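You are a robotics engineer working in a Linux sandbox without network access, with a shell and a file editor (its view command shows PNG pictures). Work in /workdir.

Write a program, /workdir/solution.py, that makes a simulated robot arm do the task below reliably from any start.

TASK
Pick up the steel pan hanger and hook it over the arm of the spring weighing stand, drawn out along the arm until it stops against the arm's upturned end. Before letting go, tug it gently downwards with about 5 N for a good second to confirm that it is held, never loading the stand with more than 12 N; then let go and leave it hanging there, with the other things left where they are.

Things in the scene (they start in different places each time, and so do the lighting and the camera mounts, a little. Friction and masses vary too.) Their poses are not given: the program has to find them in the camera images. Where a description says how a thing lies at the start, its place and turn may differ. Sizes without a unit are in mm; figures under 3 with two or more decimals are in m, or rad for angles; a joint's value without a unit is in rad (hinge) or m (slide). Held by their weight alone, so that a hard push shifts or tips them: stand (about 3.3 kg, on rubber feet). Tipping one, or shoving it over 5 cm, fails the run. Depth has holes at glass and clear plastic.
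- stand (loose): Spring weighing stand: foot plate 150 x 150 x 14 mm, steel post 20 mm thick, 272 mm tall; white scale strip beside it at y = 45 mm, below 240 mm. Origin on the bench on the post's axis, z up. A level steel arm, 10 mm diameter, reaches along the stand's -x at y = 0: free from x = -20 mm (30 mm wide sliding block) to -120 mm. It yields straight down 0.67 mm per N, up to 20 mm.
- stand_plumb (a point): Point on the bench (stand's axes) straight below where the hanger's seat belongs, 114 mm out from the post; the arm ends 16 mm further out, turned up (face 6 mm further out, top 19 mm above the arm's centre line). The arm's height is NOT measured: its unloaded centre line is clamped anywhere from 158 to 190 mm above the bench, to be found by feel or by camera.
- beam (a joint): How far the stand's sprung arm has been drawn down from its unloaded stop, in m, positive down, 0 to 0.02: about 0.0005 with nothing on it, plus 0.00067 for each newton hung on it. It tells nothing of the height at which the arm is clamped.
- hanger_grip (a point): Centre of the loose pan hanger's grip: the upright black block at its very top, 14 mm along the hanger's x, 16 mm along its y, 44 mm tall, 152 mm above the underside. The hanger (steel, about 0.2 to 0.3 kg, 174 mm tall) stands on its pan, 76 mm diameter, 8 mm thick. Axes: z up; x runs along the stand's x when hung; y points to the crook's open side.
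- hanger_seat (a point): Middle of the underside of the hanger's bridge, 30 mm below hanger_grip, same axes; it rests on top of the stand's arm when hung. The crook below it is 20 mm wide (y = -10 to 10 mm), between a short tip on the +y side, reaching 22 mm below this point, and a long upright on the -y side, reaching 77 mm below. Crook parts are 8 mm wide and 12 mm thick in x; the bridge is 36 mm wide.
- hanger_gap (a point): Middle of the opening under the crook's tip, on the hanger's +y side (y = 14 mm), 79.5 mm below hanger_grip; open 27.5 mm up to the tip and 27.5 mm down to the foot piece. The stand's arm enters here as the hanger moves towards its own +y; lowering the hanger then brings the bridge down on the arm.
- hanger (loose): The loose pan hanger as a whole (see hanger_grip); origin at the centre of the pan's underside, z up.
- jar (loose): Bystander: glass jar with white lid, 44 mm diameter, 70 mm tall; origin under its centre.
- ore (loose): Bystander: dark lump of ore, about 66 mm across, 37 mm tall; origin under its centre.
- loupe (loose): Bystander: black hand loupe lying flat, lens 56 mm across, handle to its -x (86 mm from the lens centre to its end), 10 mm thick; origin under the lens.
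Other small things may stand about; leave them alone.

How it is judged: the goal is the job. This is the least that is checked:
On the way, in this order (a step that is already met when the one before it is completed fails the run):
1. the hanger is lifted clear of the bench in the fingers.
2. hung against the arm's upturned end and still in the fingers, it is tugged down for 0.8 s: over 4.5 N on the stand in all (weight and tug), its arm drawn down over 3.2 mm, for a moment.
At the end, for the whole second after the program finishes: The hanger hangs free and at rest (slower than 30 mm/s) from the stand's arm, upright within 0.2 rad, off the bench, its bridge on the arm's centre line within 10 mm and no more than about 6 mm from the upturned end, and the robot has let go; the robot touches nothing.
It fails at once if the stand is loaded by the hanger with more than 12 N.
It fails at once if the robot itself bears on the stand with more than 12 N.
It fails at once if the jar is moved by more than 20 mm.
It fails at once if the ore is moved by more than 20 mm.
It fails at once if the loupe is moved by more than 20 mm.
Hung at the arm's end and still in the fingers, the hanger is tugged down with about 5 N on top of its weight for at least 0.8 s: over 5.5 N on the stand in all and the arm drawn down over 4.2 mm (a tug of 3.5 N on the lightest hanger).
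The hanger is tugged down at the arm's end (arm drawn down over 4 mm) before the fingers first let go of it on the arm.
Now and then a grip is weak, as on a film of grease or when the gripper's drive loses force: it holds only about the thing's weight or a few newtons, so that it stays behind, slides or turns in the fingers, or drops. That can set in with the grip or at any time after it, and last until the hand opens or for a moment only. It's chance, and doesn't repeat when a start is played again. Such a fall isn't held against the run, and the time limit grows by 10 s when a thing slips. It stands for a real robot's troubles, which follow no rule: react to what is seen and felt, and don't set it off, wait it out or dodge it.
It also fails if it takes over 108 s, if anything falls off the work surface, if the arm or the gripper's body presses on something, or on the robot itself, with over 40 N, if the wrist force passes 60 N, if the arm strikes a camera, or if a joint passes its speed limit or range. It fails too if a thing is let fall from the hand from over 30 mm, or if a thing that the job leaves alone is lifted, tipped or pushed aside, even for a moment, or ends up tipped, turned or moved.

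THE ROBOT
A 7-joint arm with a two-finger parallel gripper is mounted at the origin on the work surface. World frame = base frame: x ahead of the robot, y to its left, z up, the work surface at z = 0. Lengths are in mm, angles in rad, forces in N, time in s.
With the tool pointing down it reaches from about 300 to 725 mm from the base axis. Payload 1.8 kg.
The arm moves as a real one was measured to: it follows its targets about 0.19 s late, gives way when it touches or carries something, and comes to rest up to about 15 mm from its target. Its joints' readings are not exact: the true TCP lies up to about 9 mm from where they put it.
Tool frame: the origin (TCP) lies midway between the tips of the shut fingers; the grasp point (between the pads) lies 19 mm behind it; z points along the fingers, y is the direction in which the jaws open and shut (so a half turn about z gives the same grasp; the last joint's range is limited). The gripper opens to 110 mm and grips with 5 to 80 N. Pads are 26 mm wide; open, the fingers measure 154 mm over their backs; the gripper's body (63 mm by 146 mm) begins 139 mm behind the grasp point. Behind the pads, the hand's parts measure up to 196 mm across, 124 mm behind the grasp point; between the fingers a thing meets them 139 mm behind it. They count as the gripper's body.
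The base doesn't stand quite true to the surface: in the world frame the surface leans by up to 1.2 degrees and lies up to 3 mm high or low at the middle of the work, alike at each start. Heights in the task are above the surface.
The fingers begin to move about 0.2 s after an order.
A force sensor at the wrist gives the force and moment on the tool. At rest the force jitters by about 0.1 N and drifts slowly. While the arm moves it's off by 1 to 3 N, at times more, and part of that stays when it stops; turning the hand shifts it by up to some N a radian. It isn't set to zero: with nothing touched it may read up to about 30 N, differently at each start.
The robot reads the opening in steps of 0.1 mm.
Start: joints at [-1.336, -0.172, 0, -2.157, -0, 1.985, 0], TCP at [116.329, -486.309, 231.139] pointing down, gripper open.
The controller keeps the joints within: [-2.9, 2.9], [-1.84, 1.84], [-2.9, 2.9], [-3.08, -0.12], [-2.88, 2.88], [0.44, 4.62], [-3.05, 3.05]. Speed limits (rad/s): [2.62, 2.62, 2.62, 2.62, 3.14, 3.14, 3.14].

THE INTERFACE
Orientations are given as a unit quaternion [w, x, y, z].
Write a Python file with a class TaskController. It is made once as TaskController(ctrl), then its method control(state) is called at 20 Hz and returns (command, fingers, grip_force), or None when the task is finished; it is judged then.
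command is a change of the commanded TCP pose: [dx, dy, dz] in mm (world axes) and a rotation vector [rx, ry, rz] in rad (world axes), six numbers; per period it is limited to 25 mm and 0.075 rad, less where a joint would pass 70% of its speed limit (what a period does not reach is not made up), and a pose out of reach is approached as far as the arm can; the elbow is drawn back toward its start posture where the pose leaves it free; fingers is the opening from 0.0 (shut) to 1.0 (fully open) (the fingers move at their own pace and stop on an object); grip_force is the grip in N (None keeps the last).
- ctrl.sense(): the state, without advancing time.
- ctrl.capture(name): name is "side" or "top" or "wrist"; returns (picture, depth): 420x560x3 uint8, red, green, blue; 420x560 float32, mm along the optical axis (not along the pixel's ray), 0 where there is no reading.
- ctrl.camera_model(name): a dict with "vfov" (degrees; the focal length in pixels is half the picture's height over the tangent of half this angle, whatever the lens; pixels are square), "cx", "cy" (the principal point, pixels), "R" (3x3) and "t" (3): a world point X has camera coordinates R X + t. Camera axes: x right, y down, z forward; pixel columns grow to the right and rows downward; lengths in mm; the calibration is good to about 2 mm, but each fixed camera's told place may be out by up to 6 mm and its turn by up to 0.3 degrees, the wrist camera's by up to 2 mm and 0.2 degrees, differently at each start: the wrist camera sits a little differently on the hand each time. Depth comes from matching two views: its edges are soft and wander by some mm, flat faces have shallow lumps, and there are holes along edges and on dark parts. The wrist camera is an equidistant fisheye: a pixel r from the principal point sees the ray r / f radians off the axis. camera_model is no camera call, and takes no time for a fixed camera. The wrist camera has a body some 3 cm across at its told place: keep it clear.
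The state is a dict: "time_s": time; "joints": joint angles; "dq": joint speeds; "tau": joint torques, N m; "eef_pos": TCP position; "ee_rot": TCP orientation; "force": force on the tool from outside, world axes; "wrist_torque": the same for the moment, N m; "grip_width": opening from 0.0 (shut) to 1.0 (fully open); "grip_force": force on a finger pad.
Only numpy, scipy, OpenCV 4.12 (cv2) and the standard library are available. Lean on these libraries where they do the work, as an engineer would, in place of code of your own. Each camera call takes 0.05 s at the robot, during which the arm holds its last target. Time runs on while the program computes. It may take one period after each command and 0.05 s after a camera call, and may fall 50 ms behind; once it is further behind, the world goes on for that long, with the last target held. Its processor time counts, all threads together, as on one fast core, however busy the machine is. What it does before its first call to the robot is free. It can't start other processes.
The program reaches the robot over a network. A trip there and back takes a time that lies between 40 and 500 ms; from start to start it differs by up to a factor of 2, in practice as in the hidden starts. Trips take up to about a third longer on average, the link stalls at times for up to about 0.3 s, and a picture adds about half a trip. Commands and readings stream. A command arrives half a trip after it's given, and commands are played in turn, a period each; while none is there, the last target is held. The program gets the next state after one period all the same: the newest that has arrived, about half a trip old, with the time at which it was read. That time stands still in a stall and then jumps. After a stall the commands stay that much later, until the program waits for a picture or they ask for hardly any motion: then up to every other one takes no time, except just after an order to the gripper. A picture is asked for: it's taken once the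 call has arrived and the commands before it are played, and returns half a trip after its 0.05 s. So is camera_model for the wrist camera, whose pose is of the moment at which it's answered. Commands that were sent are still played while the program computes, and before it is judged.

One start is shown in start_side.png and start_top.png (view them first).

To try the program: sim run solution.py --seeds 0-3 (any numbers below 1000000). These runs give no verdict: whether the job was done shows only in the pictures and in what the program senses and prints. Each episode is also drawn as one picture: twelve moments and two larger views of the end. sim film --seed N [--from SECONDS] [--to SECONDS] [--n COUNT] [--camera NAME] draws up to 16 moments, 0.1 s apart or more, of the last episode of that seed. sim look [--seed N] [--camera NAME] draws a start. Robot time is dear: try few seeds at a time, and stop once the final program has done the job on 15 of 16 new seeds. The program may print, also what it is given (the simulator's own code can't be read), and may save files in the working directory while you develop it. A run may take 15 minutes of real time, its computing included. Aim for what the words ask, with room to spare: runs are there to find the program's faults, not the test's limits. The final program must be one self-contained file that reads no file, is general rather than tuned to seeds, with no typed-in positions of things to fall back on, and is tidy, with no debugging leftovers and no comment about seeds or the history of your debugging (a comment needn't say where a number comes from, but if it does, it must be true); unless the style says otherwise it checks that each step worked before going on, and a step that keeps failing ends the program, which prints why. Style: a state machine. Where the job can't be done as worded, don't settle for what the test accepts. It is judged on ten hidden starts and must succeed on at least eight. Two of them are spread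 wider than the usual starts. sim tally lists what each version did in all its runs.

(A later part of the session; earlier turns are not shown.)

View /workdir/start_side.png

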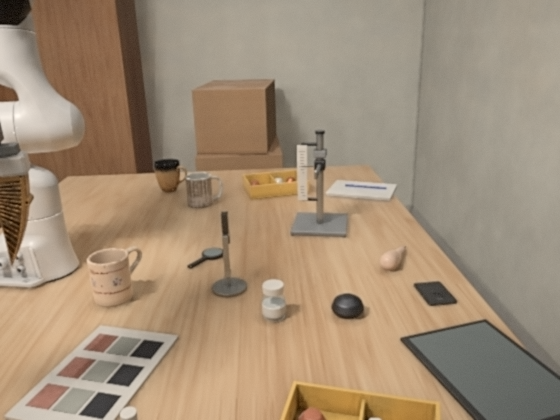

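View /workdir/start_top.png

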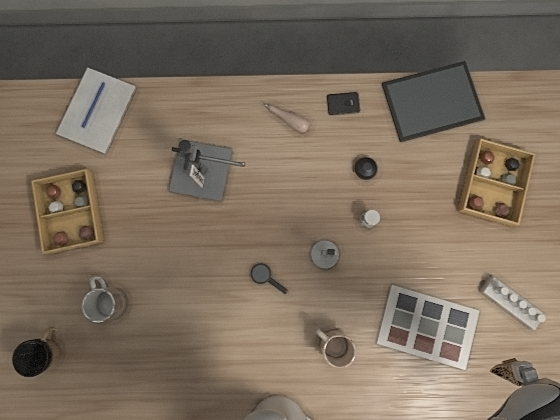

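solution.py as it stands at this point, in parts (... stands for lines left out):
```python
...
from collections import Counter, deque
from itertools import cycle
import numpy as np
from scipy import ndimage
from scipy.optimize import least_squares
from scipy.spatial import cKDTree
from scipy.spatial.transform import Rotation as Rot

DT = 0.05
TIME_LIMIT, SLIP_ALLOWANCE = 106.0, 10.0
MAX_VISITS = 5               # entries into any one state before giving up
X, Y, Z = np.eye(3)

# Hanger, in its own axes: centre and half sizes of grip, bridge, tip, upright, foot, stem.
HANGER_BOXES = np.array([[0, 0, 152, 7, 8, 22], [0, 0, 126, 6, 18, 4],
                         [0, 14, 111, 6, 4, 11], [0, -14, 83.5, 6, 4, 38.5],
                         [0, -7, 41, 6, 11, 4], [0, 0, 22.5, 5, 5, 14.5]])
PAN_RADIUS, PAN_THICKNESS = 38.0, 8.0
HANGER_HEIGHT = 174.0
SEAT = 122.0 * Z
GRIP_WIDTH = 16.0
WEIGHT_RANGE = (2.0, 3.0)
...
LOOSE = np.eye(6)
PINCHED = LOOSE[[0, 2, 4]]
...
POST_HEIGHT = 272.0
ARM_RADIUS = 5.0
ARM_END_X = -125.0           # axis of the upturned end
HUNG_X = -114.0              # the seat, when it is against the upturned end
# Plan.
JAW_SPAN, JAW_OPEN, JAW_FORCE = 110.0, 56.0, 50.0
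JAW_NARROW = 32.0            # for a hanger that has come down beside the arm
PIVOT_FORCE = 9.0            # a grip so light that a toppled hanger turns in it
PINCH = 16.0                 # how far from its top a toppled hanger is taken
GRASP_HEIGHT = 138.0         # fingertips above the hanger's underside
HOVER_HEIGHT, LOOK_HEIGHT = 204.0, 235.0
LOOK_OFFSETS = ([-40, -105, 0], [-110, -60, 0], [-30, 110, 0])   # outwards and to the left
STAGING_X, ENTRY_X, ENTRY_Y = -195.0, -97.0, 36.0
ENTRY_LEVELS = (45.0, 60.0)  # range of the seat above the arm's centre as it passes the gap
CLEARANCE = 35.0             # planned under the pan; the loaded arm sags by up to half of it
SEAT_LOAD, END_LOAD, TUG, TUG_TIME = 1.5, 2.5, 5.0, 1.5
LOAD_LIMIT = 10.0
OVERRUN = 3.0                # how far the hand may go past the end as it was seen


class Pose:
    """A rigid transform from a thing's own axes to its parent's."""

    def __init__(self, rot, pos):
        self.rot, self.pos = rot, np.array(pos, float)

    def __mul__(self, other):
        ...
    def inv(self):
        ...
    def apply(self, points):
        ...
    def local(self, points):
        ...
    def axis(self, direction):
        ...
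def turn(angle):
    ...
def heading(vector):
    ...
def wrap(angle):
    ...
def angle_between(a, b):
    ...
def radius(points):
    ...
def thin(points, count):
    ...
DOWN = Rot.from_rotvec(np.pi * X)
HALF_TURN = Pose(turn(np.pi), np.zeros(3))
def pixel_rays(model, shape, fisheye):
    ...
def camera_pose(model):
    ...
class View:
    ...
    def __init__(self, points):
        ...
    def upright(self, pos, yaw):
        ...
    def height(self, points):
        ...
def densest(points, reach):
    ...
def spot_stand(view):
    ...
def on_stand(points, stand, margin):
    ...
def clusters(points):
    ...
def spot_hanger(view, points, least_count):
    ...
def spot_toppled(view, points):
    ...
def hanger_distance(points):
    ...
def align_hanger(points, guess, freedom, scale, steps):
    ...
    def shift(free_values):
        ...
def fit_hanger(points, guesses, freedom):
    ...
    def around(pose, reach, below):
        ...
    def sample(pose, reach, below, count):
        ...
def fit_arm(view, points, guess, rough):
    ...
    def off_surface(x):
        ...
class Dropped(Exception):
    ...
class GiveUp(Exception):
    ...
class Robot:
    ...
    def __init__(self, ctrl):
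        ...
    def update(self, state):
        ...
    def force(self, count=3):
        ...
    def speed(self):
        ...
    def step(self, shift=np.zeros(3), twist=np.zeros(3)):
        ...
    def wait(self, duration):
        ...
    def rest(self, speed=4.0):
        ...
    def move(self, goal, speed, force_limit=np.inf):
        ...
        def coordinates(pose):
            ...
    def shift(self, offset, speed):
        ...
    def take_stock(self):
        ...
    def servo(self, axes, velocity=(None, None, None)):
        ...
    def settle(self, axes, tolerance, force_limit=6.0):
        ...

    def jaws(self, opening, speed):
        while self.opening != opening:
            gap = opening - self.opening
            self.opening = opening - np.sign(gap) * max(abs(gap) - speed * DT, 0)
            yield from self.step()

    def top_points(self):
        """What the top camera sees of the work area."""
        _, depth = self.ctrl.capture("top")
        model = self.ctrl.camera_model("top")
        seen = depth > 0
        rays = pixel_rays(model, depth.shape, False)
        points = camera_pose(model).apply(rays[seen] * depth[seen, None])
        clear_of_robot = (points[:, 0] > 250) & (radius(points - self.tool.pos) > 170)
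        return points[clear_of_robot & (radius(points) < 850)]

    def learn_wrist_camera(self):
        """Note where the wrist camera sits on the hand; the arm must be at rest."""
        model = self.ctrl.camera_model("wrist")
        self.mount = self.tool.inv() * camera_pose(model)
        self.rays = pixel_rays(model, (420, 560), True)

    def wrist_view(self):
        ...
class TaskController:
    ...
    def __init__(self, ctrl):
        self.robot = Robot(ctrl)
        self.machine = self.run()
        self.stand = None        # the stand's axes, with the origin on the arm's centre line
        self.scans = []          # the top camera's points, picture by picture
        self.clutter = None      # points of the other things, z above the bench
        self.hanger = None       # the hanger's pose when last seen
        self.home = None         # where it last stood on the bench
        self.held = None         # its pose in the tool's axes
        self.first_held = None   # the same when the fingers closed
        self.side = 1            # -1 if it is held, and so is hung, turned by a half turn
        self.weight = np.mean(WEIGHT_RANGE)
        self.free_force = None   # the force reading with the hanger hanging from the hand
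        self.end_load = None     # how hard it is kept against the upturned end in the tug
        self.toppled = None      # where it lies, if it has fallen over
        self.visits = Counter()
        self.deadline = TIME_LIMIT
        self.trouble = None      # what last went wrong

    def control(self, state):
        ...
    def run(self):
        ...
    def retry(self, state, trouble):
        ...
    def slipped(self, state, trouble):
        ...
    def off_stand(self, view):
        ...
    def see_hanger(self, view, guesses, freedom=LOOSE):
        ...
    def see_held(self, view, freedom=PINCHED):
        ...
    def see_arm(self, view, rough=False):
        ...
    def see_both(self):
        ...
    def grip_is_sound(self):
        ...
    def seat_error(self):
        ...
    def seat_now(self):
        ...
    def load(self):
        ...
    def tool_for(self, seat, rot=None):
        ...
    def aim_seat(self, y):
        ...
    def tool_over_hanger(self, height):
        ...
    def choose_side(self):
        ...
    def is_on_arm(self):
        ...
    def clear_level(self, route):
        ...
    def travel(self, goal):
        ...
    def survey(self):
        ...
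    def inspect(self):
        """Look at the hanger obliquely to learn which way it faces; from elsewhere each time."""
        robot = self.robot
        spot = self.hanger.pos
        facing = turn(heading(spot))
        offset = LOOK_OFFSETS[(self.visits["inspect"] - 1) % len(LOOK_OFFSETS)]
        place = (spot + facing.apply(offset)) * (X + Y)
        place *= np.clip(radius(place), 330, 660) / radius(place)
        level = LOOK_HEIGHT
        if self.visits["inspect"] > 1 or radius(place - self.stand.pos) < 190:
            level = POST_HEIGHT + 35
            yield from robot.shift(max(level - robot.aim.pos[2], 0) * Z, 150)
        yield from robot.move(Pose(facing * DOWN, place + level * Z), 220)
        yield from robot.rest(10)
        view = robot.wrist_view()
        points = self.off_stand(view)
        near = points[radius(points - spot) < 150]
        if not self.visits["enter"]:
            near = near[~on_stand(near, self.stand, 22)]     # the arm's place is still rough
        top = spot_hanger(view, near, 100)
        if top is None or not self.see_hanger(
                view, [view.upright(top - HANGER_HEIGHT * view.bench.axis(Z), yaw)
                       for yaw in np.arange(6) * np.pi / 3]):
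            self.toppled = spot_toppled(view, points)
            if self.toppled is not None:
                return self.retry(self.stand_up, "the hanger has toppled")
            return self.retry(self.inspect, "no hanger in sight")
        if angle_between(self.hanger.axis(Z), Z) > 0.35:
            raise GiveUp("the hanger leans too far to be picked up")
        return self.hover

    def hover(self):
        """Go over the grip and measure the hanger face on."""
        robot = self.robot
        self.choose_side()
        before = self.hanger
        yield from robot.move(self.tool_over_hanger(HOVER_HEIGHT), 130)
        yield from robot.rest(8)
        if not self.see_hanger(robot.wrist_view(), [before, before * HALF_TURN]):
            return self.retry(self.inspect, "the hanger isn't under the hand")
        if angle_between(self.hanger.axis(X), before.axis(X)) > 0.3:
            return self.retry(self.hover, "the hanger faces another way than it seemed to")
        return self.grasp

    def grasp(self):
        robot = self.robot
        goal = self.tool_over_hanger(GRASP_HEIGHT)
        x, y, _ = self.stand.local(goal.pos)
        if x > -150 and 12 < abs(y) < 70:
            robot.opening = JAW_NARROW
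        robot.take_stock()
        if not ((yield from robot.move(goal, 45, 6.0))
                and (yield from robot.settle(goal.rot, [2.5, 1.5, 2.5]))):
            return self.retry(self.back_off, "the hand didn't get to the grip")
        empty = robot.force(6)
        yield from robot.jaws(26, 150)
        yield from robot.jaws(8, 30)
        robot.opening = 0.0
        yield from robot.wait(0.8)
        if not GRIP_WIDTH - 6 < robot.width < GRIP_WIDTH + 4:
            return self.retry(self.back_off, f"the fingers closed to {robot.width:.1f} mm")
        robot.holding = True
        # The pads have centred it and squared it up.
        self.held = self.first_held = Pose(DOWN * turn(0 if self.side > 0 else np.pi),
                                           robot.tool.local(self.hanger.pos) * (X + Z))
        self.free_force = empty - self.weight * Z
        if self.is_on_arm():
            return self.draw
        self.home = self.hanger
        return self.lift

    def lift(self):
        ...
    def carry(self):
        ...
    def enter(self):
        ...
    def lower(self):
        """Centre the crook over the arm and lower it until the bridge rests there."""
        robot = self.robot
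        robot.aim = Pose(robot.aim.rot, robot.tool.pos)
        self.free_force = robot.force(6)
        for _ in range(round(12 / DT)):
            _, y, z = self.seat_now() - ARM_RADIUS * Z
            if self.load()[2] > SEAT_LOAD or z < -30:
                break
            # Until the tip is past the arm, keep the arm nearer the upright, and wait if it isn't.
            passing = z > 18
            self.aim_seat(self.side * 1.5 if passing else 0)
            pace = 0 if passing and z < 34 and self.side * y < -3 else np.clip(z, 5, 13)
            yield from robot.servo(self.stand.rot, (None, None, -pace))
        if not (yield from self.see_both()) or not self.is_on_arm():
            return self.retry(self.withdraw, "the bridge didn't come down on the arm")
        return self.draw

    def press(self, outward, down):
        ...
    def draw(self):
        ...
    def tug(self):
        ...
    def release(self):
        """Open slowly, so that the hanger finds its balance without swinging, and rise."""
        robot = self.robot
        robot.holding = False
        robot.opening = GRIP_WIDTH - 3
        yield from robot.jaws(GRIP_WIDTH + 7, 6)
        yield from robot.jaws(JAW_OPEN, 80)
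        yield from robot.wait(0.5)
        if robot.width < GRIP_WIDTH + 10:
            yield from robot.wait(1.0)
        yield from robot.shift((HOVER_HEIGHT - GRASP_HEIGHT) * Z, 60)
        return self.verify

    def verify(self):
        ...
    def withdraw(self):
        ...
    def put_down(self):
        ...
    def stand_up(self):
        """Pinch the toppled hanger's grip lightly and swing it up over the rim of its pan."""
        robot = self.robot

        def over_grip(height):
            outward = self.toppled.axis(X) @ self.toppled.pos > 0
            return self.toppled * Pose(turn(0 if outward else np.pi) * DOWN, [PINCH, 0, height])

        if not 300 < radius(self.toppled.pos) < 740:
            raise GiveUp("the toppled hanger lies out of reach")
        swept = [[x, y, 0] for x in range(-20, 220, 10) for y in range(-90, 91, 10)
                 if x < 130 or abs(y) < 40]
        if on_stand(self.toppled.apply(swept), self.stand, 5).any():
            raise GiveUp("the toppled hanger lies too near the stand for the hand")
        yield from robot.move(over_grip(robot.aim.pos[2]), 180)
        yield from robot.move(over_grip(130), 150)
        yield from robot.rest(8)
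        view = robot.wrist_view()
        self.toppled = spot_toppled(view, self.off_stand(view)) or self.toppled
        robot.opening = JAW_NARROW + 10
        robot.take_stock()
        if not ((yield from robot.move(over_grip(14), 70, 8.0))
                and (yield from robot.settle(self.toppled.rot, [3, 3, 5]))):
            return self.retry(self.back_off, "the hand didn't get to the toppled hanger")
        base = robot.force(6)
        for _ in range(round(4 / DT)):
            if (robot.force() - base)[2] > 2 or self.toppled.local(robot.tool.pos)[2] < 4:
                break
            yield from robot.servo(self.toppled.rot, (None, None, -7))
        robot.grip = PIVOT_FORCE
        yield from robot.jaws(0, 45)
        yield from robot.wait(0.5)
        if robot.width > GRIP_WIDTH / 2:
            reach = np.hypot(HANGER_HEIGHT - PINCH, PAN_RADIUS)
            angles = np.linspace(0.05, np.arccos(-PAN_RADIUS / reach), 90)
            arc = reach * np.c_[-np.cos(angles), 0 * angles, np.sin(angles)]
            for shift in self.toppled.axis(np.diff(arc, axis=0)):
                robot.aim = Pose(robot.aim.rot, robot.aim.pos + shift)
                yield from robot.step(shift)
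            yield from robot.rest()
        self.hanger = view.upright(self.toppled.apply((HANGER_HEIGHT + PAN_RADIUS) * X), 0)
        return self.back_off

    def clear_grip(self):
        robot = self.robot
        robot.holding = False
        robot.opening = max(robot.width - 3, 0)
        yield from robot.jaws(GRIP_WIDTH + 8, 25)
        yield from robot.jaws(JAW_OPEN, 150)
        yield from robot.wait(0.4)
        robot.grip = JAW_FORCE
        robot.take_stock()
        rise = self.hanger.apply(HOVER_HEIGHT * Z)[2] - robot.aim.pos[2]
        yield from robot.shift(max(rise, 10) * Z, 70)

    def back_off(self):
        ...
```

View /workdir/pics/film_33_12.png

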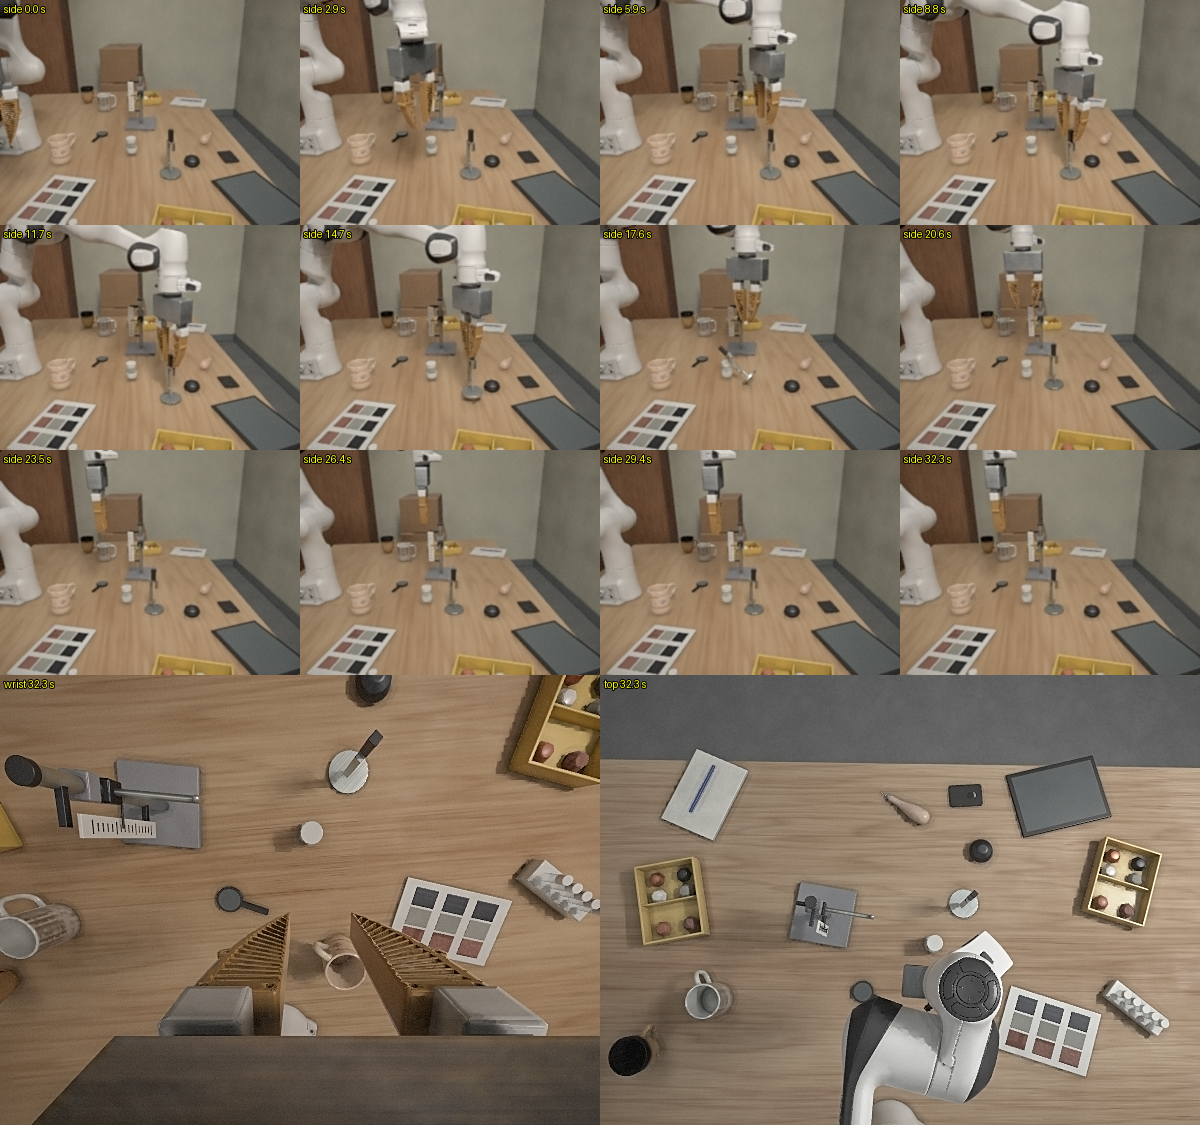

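```bash
cd /workdir; python3 - <<'E'
exec(open('ed.py').read())
rep("LOOK_OFFSETS = ([-40, -105, 0], [-110, -60, 0], [-30, 110, 0])   # outwards and to the left","# Where to look from, in turn: outwards of the hanger and to its left.\nLOOK_OFFSETS = ([-40, -105, 0], [-40, -105, 0], [60, -60, 0], [-150, 60, 0])")
rep('''        if self.visits["inspect"] > 1 or radius(place - self.stand.pos) < 190:
''','''        passing = radius(np.linspace(robot.aim.pos, place, 30) - self.stand.pos).min()
        if self.visits["inspect"] > 1 or passing < 190:
''')
rep("near = points[radius(points - spot) < 150]","near = points[(radius(points) > BASE_RADIUS) & (radius(points - spot) < 400)]")
rep("MAX_VISITS = 5 ","BASE_RADIUS = 240.0          # nearer to the base axis than this there is only the robot\nMAX_VISITS = 5 ")
rep("self.robot = Robot(ctrl)","self.robot = Robot(ctrl)")
between("        clear_of_robot =","    def learn_wrist",'''        points = points[(radius(points) > BASE_RADIUS) & (radius(points) < 850)]
        reach = self.tool.pos * (X + Y)
        along = np.clip(points @ reach / (reach @ reach), 0, 1)
        return points[radius(points - along[:, None] * reach) > 160]

''')
rep('''        yield from robot.move(self.tool_over_hanger(HOVER_HEIGHT), 130)
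''','''        goal = self.tool_over_hanger(HOVER_HEIGHT)
        if robot.aim.pos[2] > max(POST_HEIGHT, goal.pos[2] + 20):
            yield from robot.move(Pose(goal.rot, [*goal.pos[:2], robot.aim.pos[2]]), 160)
        yield from robot.move(goal, 130)
''')
rep("if self.load()[2] > SEAT_LOAD or z < -30:","if self.load()[2] > (SEAT_LOAD if z < 5 else 2 * SEAT_LOAD) or z < -30:")
rep('''        yield from robot.wait(0.5)
        if robot.width < GRIP_WIDTH + 10:
            yield from robot.wait(1.0)
''','''        yield from robot.await_opening()
''')
rep("        yield from robot.wait(0.4)\n        robot.grip = JAW_FORCE","        yield from robot.await_opening()\n        robot.grip = JAW_FORCE")
rep("    def top_points(self):",'''    def await_opening(self):
        for _ in range(round(2.5 / DT)):
            if self.width > self.opening - 4:
                return
            yield from self.step()
        raise GiveUp("the fingers don't open")

    def top_points(self):''')
rep("    def grasp(self):\n",'    def grasp(self):\n        """Come down over the grip and close on its 16 mm width."""\n')
rep("    def clear_grip(self):\n",'    def clear_grip(self):\n        """Open the fingers and rise above the hanger."""\n')
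rep("class Pose:","class Pose:") 
rep("        self.home = None         # where it last stood on the bench","        self.home = None         # where it stood when it was last picked up")
save()
E
cat >> fault.py <<'E'
    n=0
    def grip_is_sound(s):
        s.n+=1
        return super().grip_is_sound() and not (s.n==2 and int(abs(s.models['top']['t'][0]*100))==71)
E
sed -i "s/^PLAN={/PLAN={71:('none',0,0,0),/" fault.py
cat solution.py tail.py fault.py > devf.py; sim run devf.py --seeds 12,13 > o.txt; grep -v 'A True' o.txt | cut -c1-150
```

```text
seed 12: ran (25.23 s, 0.23 s of it while the program computed)
  peaks (forces smoothed over 0.04 s; joint_speed as a share of its limit): {'wrist_N': 3.87, 'joint_speed': 0.34}
  printed:
      0.0 s  survey
      0.0 s  inspect
          H True 4.6 [ 615.2 -304.2    2.4] yaw -151 lean 0.6 seat_tool [ 44.8 -95.2 109.1] ax [ 0.001 -0.001] err [-341.4 -145.1  -48. ] w 56.0
      4.6 s  hover
          H True 7.2 [ 615.4 -304.7    4.7] yaw -151 lean 0.4 seat_tool [ 5.4  3.8 79.2] ax [ 0.004 -0.004] err [-340.5 -146.5  -45.7] w 56.0
      7.2 s  grasp
     12.9 s  lift
          H True 14.8 [ 620.9 -304.    32.8] yaw -153 lean 0.9 seat_tool [ 2.8  0.1 16.8] ax [-0.006  0.008] err [-339.1 -149.6  -17.7] w 13.6
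     14.8 s  carry
             the hanger slipped out of the fingers
     18.1 s  back_off
     20.6 s  inspect
             the hanger has toppled
     23.8 s  stand_up
    stopped: the toppled hanger lies too near the stand for the hand
    id 2035
seed 13: ran (82.49 s, 0.79 s of it while the program computed)
  peaks (forces smoothed over 0.04 s; joint_speed as a share of its limit): {'wrist_N': 5.63, 'joint_speed': 0.4}
  printed:
      0.0 s  survey
      0.0 s  inspect
          H True 5.2 [582.7 -21.1   3.6] yaw -22 lean 0.2 seat_tool [ 32.8 -86.3 109.2] ax [ 0.005 -0.025] err [-163.5   -8.8  -54.6] w 56.0
      5.2 s  hover
          H True 7.6 [583.3 -21.3   6. ] yaw -20 lean 0.3 seat_tool [ 7.8 -0.2 79.3] ax [-0.012 -0.011] err [-163.2   -9.9  -52.2] w 56.0
      7.6 s  grasp
     13.5 s  lift
          H True 15.7 [583.8 -23.7  34. ] yaw -19 lean 0.6 seat_tool [-0.9  0.7 17.5] ax [0.013 0.004] err [-165.    -9.4  -24.2] w 13.6
     15.7 s  carry
          H True 20.2 [611.6  56.8 110.1] yaw 86 lean 1.4 seat_tool [-0.7  0.7 17.5] ax [0.013 0.004] err [-86.5 -32.3  50.9] w 13.6
             the hanger has shifted in the fingers
     20.2 s  put_down
     30.3 s  hover
          H True 31.8 [586.2 -24.6   6.2] yaw -22 lean 0.4 seat_tool [-8.1  5.2 74.8] ax [0.034 0.005] err [-166.9  -13.2  -52. ] w 56.0
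     31.8 s  grasp
     38.2 s  lift
          H True 40.3 [588.7 -24.6  33.6] yaw -22 lean 0.8 seat_tool [-0.6  1.2 16.7] ax [ 0.002 -0.001] err [-167.   -13.6  -24.7] w 13.6
     40.3 s  carry
          H True 44.7 [608.6  64.4 108.8] yaw 86 lean 1.7 seat_tool [-0.2  1.2 16.7] ax [ 0.005 -0.001] err [-78.4 -32.4  49.6] w 13.6
     44.7 s  enter
          H True 50.9 [590.2 153.7  99. ] yaw 82 lean 0.2 seat_tool [-0.2  1.2 16.5] ax [-0.003 -0.001] err [21.2 -9.9 49.4] w 13.6
     50.9 s  lower
          H True 57.3 [583.4 154.3  50.2] yaw 82 lean 0.2 seat_tool [-0.2  1.2 16.7] ax [-0.003 -0.001] err [21.3 -1.6 -1.8] w 13.6
     57.3 s  draw
          H True 63.4 [578.1 138.1  51. ] yaw 82 lean 0.6 seat_tool [ 0.1  1.2 16.7] ax [-0.003 -0.001] err [ 3.  -0.   0.8] w 13.6
     63.4 s  tug
             tugged with 5.5 N; the hand went down 5.7 mm
          H True 73.5 [577.5 137.1  50.9] yaw 82 lean 0.3 seat_tool [-0.2  1.2 16.7] ax [-0.004 -0.001] err [ 0.1  1.1 -0. ] w 13.6
     73.5 s  release
     77.3 s  verify
          H True 78.4 [580.5 134.1  49.8] yaw 83 lean 0.7 seat_tool [ 0.3  4.8 86.9] ax [-0.    -0.017] err [-1.9 -0.4 -1.1] w 56.0
          H True 78.8 [580.5 134.4  49.7] yaw 82 lean 0.8 seat_tool [ 0.5  4.4 87. ] ax [-0.001 -0.02 ] err [-1.8 -0.1 -1.2] w 56.0
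          H True 79.5 [580.4 134.2  49.8] yaw 82 lean 0.6 seat_tool [ 0.6  4.9 87. ] ax [ 0.001 -0.015] err [-1.7 -0.6 -1.1] w 56.0
          H True 80.2 [580.9 133.7  49.9] yaw 83 lean 0.8 seat_tool [ 0.3  5.2 86.9] ax [ 0.002 -0.018] err [-2.  -0.8 -1. ] w 56.0
          H True 80.7 [580.8 134.3  49.8] yaw 82 lean 0.7 seat_tool [ 0.3  5.  87. ] ax [-0.002 -0.018] err [-2.  -0.7 -1.2] w 56.0
             seat -2.0 mm from the end, 1.0 mm across; lean 0.013 rad
    done: the hanger hangs at the arm's end
    id 71
seed 12 drawn, picture: /workdir/pics/film_35_12.png
seed 13 drawn, picture: /workdir/pics/film_35_13.png
2 run
```

```bash
cd /workdir; python3 -m pyflakes solution.py 2>/dev/null; awk 'length>100' solution.py; sim run solution.py --seeds 100-107 > f1.txt; grep -vE '^ +[0-9.]+ s  |printed|drawn' f1.txt | sed 's/peaks (.*): {/{/'
```

```text
        frame = Pose(turn(heading(densest(shank[:, :2] / radius(shank)[:, None], 0.2).mean(0))), pan)
seed 100: ran (53.02 s, 0.33 s of it while the program computed)
  {'wrist_N': 5.37, 'joint_speed': 0.33}
             tugged with 5.1 N; the hand went down 5.0 mm
             seat -1.4 mm from the end, -0.1 mm across; lean 0.012 rad
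    done: the hanger hangs at the arm's end
seed 101: ran (57.58 s, 0.35 s of it while the program computed)
  {'wrist_N': 5.58, 'joint_speed': 0.49}
             tugged with 5.3 N; the hand went down 5.1 mm
             seat -2.4 mm from the end, -0.2 mm across; lean 0.001 rad
    done: the hanger hangs at the arm's end
seed 102: ran (53.88 s, 0.32 s of it while the program computed)
  {'wrist_N': 5.73, 'joint_speed': 0.4}
             tugged with 5.5 N; the hand went down 5.3 mm
             seat -1.1 mm from the end, 1.1 mm across; lean 0.022 rad
    done: the hanger hangs at the arm's end
seed 103: ran (59.23 s, 0.33 s of it while the program computed)
  {'wrist_N': 5.77, 'joint_speed': 0.47}
             tugged with 5.6 N; the hand went down 5.4 mm
             seat -1.7 mm from the end, 0.7 mm across; lean 0.014 rad
    done: the hanger hangs at the arm's end
seed 104: ran (61.48 s, 0.42 s of it while the program computed)
  {'wrist_N': 5.6, 'joint_speed': 0.23}
             the hanger faces another way than it seemed to
             the hanger didn't come up firmly
             tugged with 5.3 N; the hand went down 5.6 mm
             seat -1.3 mm from the end, -0.7 mm across; lean 0.011 rad
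    done: the hanger hangs at the arm's end
seed 105: ran (53.18 s, 0.32 s of it while the program computed)
  {'wrist_N': 6.05, 'joint_speed': 0.46}
             tugged with 5.2 N; the hand went down 5.4 mm
             seat -1.4 mm from the end, -0.2 mm across; lean 0.006 rad
    done: the hanger hangs at the arm's end
seed 106: ran (53.96 s, 0.34 s of it while the program computed)
  {'wrist_N': 5.75, 'joint_speed': 0.32}
             tugged with 5.6 N; the hand went down 5.5 mm
             seat -2.0 mm from the end, 2.2 mm across; lean 0.038 rad
    done: the hanger hangs at the arm's end
seed 107: ran (59.45 s, 0.31 s of it while the program computed)
  {'wrist_N': 5.45, 'joint_speed': 0.35}
             tugged with 5.2 N; the hand went down 5.0 mm
             seat -1.4 mm from the end, 0.9 mm across; lean 0.005 rad
    done: the hanger hangs at the arm's end
8 run
```

```bash
cd /workdir; sim run solution.py --seeds 108-115 > f2.txt; grep -vE '^ +[0-9.]+ s  |printed|drawn' f2.txt | sed 's/peaks (.*): {/{/'; sim tally; python3 - <<'E'
import re,cv2,numpy as np
fs=re.findall(r'picture: (\S+)',open('f1.txt').read()+open('f2.txt').read())
A=[];B=[]
for f in fs:
    im=cv2.imread(f);A.append(im[705:985,150:470])
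    c=lambda a:cv2.resize(a,None,fx=2,fy=2,interpolation=cv2.INTER_CUBIC)
    B.append(np.vstack([c(im[70:200,60:280]),c(im[520:650,960:1180])]))
cv2.imwrite('m.png',np.vstack([np.hstack(A[i:i+4]) for i in range(0,16,4)]))
cv2.imwrite('m2.png',np.vstack([np.hstack(B[i:i+4]) for i in range(0,16,4)]))
E
```

View /workdir/m.png

View /workdir/m2.png

```text
seed 108: ran (53.48 s, 0.32 s of it while the program computed)
  {'wrist_N': 5.92, 'joint_speed': 0.35}
             tugged with 5.3 N; the hand went down 5.2 mm
             seat -1.7 mm from the end, 1.2 mm across; lean 0.014 rad
    done: the hanger hangs at the arm's end
seed 109: ran (52.42 s, 0.39 s of it while the program computed)
  {'wrist_N': 5.35, 'joint_speed': 0.35}
             tugged with 5.3 N; the hand went down 5.7 mm
             seat -1.1 mm from the end, 0.7 mm across; lean 0.019 rad
    done: the hanger hangs at the arm's end
seed 110: ran (54.48 s, 0.34 s of it while the program computed)
  {'wrist_N': 6.05, 'joint_speed': 0.37}
             tugged with 5.5 N; the hand went down 5.3 mm
             seat -1.5 mm from the end, 0.9 mm across; lean 0.020 rad
    done: the hanger hangs at the arm's end
seed 111: ran (55.53 s, 0.21 s of it while the program computed)
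  {'wrist_N': 5.41, 'joint_speed': 0.2}
             tugged with 5.3 N; the hand went down 5.4 mm
             seat -1.7 mm from the end, -1.2 mm across; lean 0.014 rad
    done: the hanger hangs at the arm's end
seed 112: ran (56.73 s, 0.37 s of it while the program computed)
  {'wrist_N': 5.8, 'joint_speed': 0.36}
             tugged with 5.3 N; the hand went down 5.5 mm
             seat -1.7 mm from the end, -0.5 mm across; lean 0.016 rad
    done: the hanger hangs at the arm's end
seed 113: ran (62.02 s, 0.28 s of it while the program computed)
  {'wrist_N': 5.57, 'joint_speed': 0.45}
             tugged with 5.5 N; the hand went down 5.6 mm
             seat -2.2 mm from the end, 1.0 mm across; lean 0.010 rad
    done: the hanger hangs at the arm's end
seed 114: ran (57.52 s, 0.38 s of it while the program computed)
  {'wrist_N': 6.13, 'joint_speed': 0.43}
             tugged with 5.6 N; the hand went down 5.5 mm
             seat -1.7 mm from the end, -0.1 mm across; lean 0.009 rad
    done: the hanger hangs at the arm's end
seed 115: ran (54.38 s, 0.38 s of it while the program computed)
  {'wrist_N': 5.22, 'joint_speed': 0.35}
             tugged with 5.3 N; the hand went down 5.4 mm
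             seat -2.1 mm from the end, 1.2 mm across; lean 0.004 rad
    done: the hanger hangs at the arm's end
8 run
version 1, probe.py: 4 runs, on seeds 0-3; peak wrist force 0 N, highest fall 0 mm, largest shift of a thing to be left alone 0 mm
version 2, probe2.py: 3 runs, on seeds 0-2; peak wrist force 7 N, highest fall 0 mm, largest shift of a thing to be left alone 0 mm
version 3, dev.py: 2 runs, on seeds 1-2; peak wrist force 6 N, highest fall 0 mm, largest shift of a thing to be left alone 0 mm
version 4, dev.py: 5 runs, on seeds 0,3-6; peak wrist force 6 N, highest fall 0 mm, largest shift of a thing to be left alone 0 mm
version 5, dev.py: 8 runs, on seeds 5,7-13; peak wrist force 6 N, highest fall 0 mm, largest shift of a thing to be left alone 0 mm
version 6, devf.py: 5 runs, on seeds 5,7,9-10,12; peak wrist force 6 N, highest fall 81 mm, largest shift of a thing to be left alone 0 mm
version 7, devf.py: 4 runs, on seeds 5,7,9-10; peak wrist force 6 N, highest fall 89 mm, largest shift of a thing to be left alone 9 mm
version 8, devf.py: 2 runs, on seeds 10,12; peak wrist force 6 N, highest fall 76 mm, largest shift of a thing to be left alone 24 mm
version 9, devf.py: 2 runs, on seeds 12-13; peak wrist force 6 N, highest fall 66 mm, largest shift of a thing to be left alone 1 mm
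version 10, solution.py as it stands: 16 runs, on seeds 100-115; peak wrist force 6 N, highest fall 0 mm, largest shift of a thing to be left alone 0 mm
```

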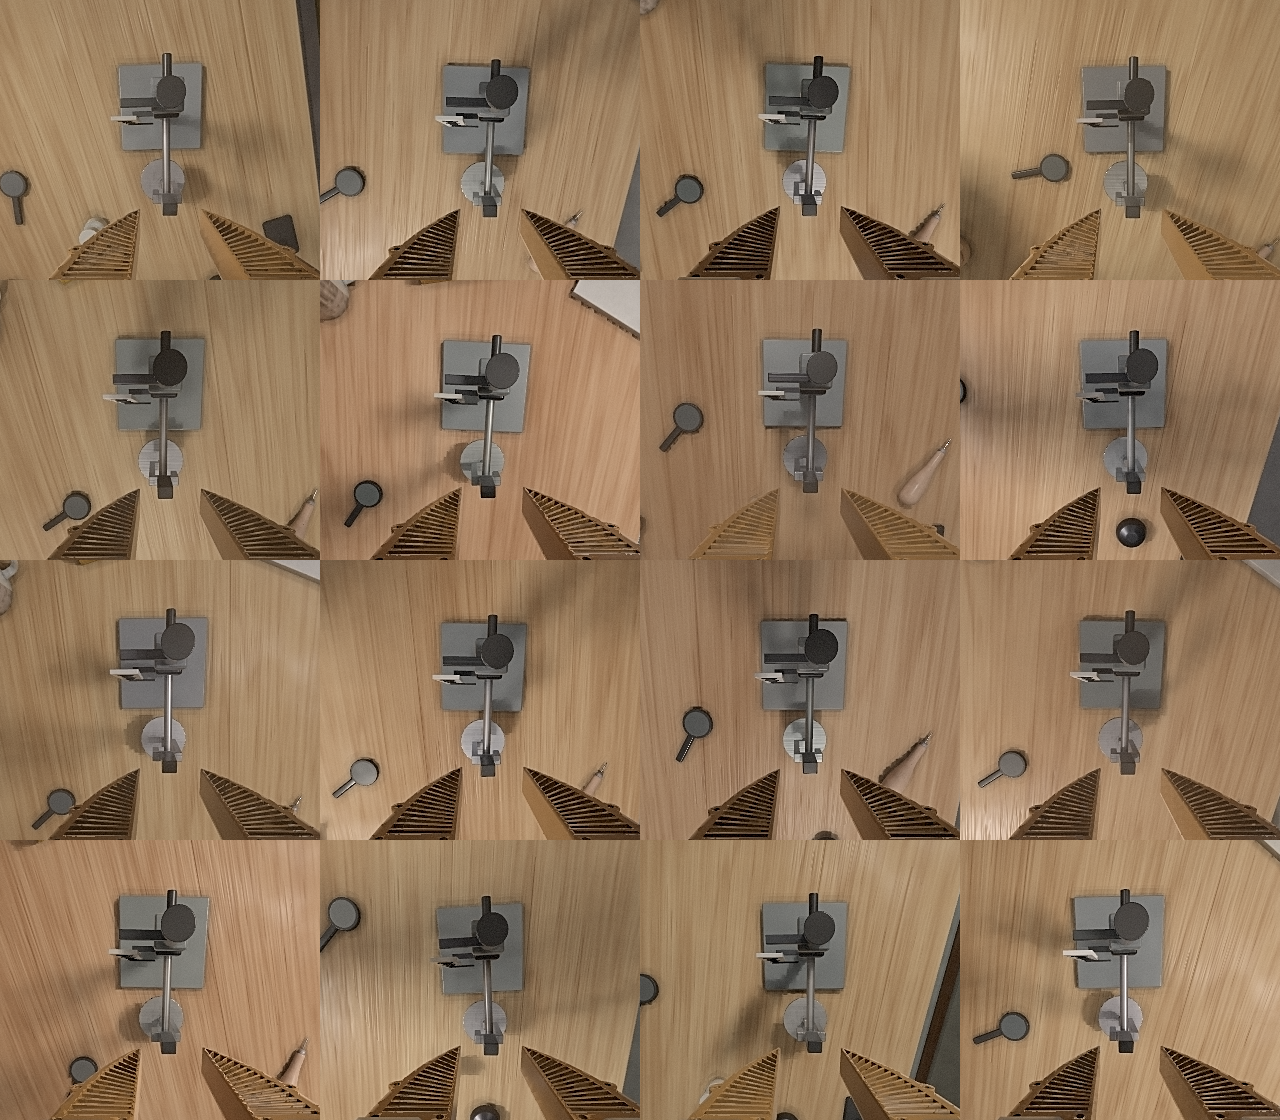

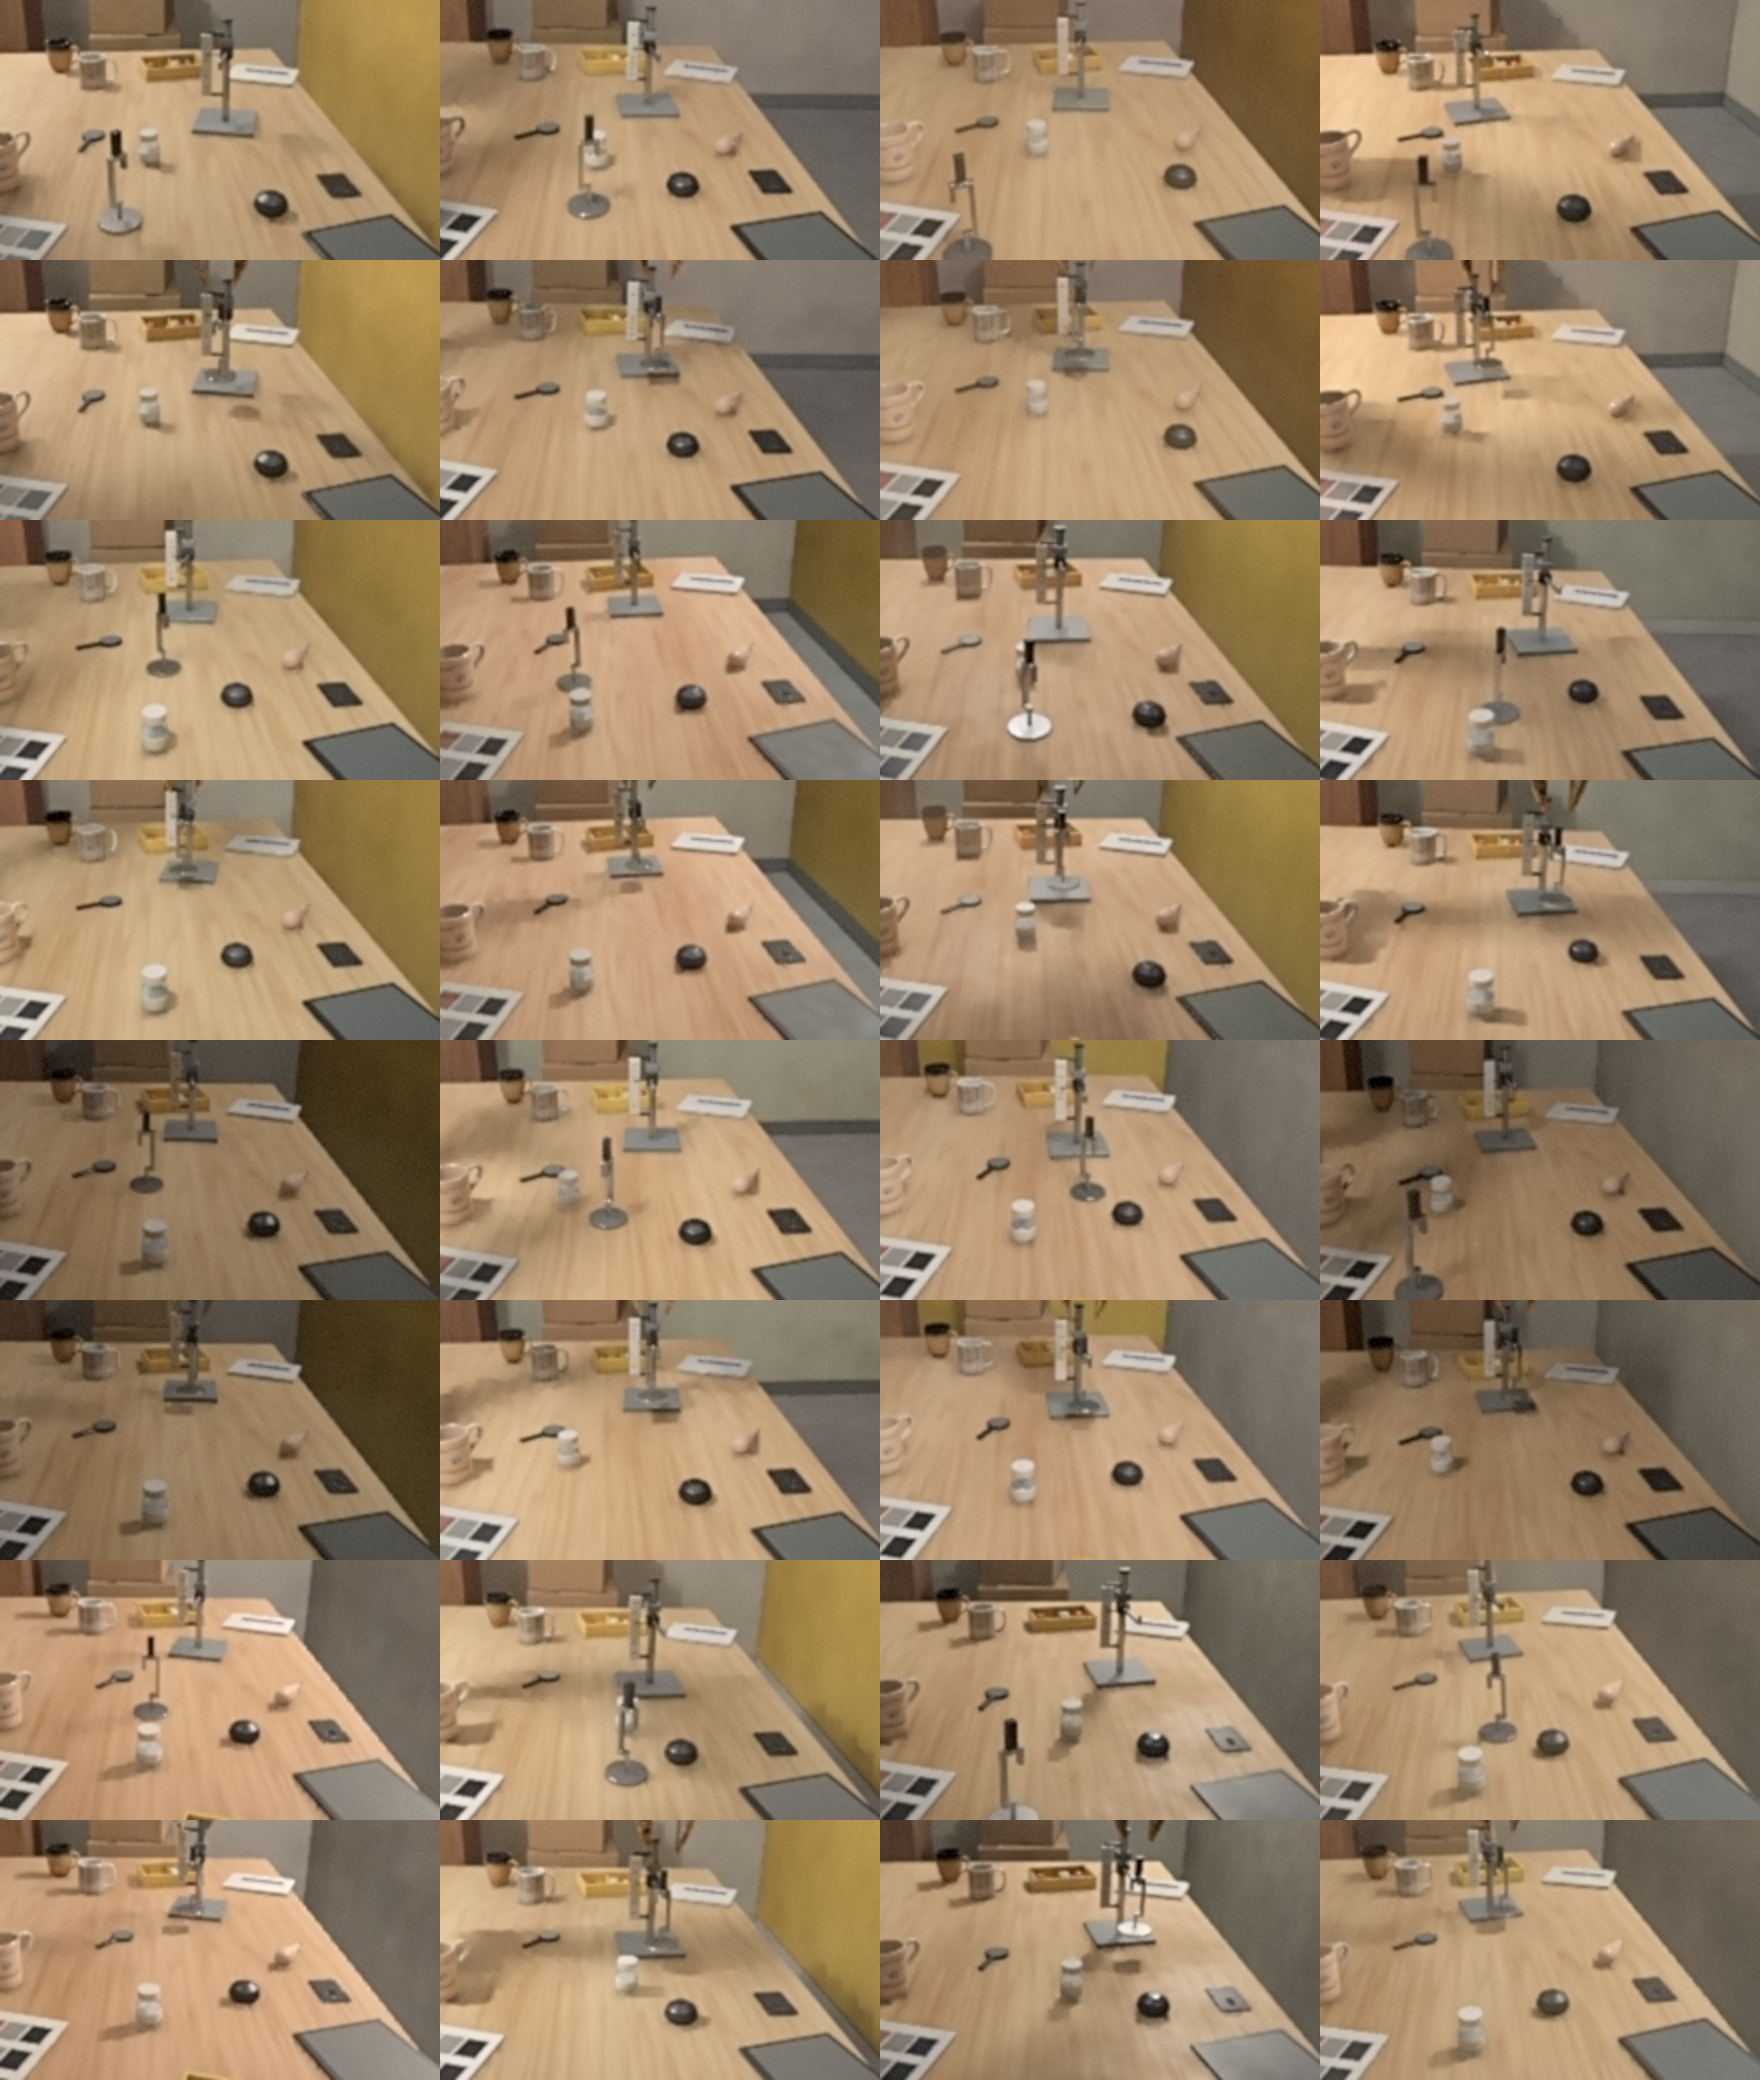

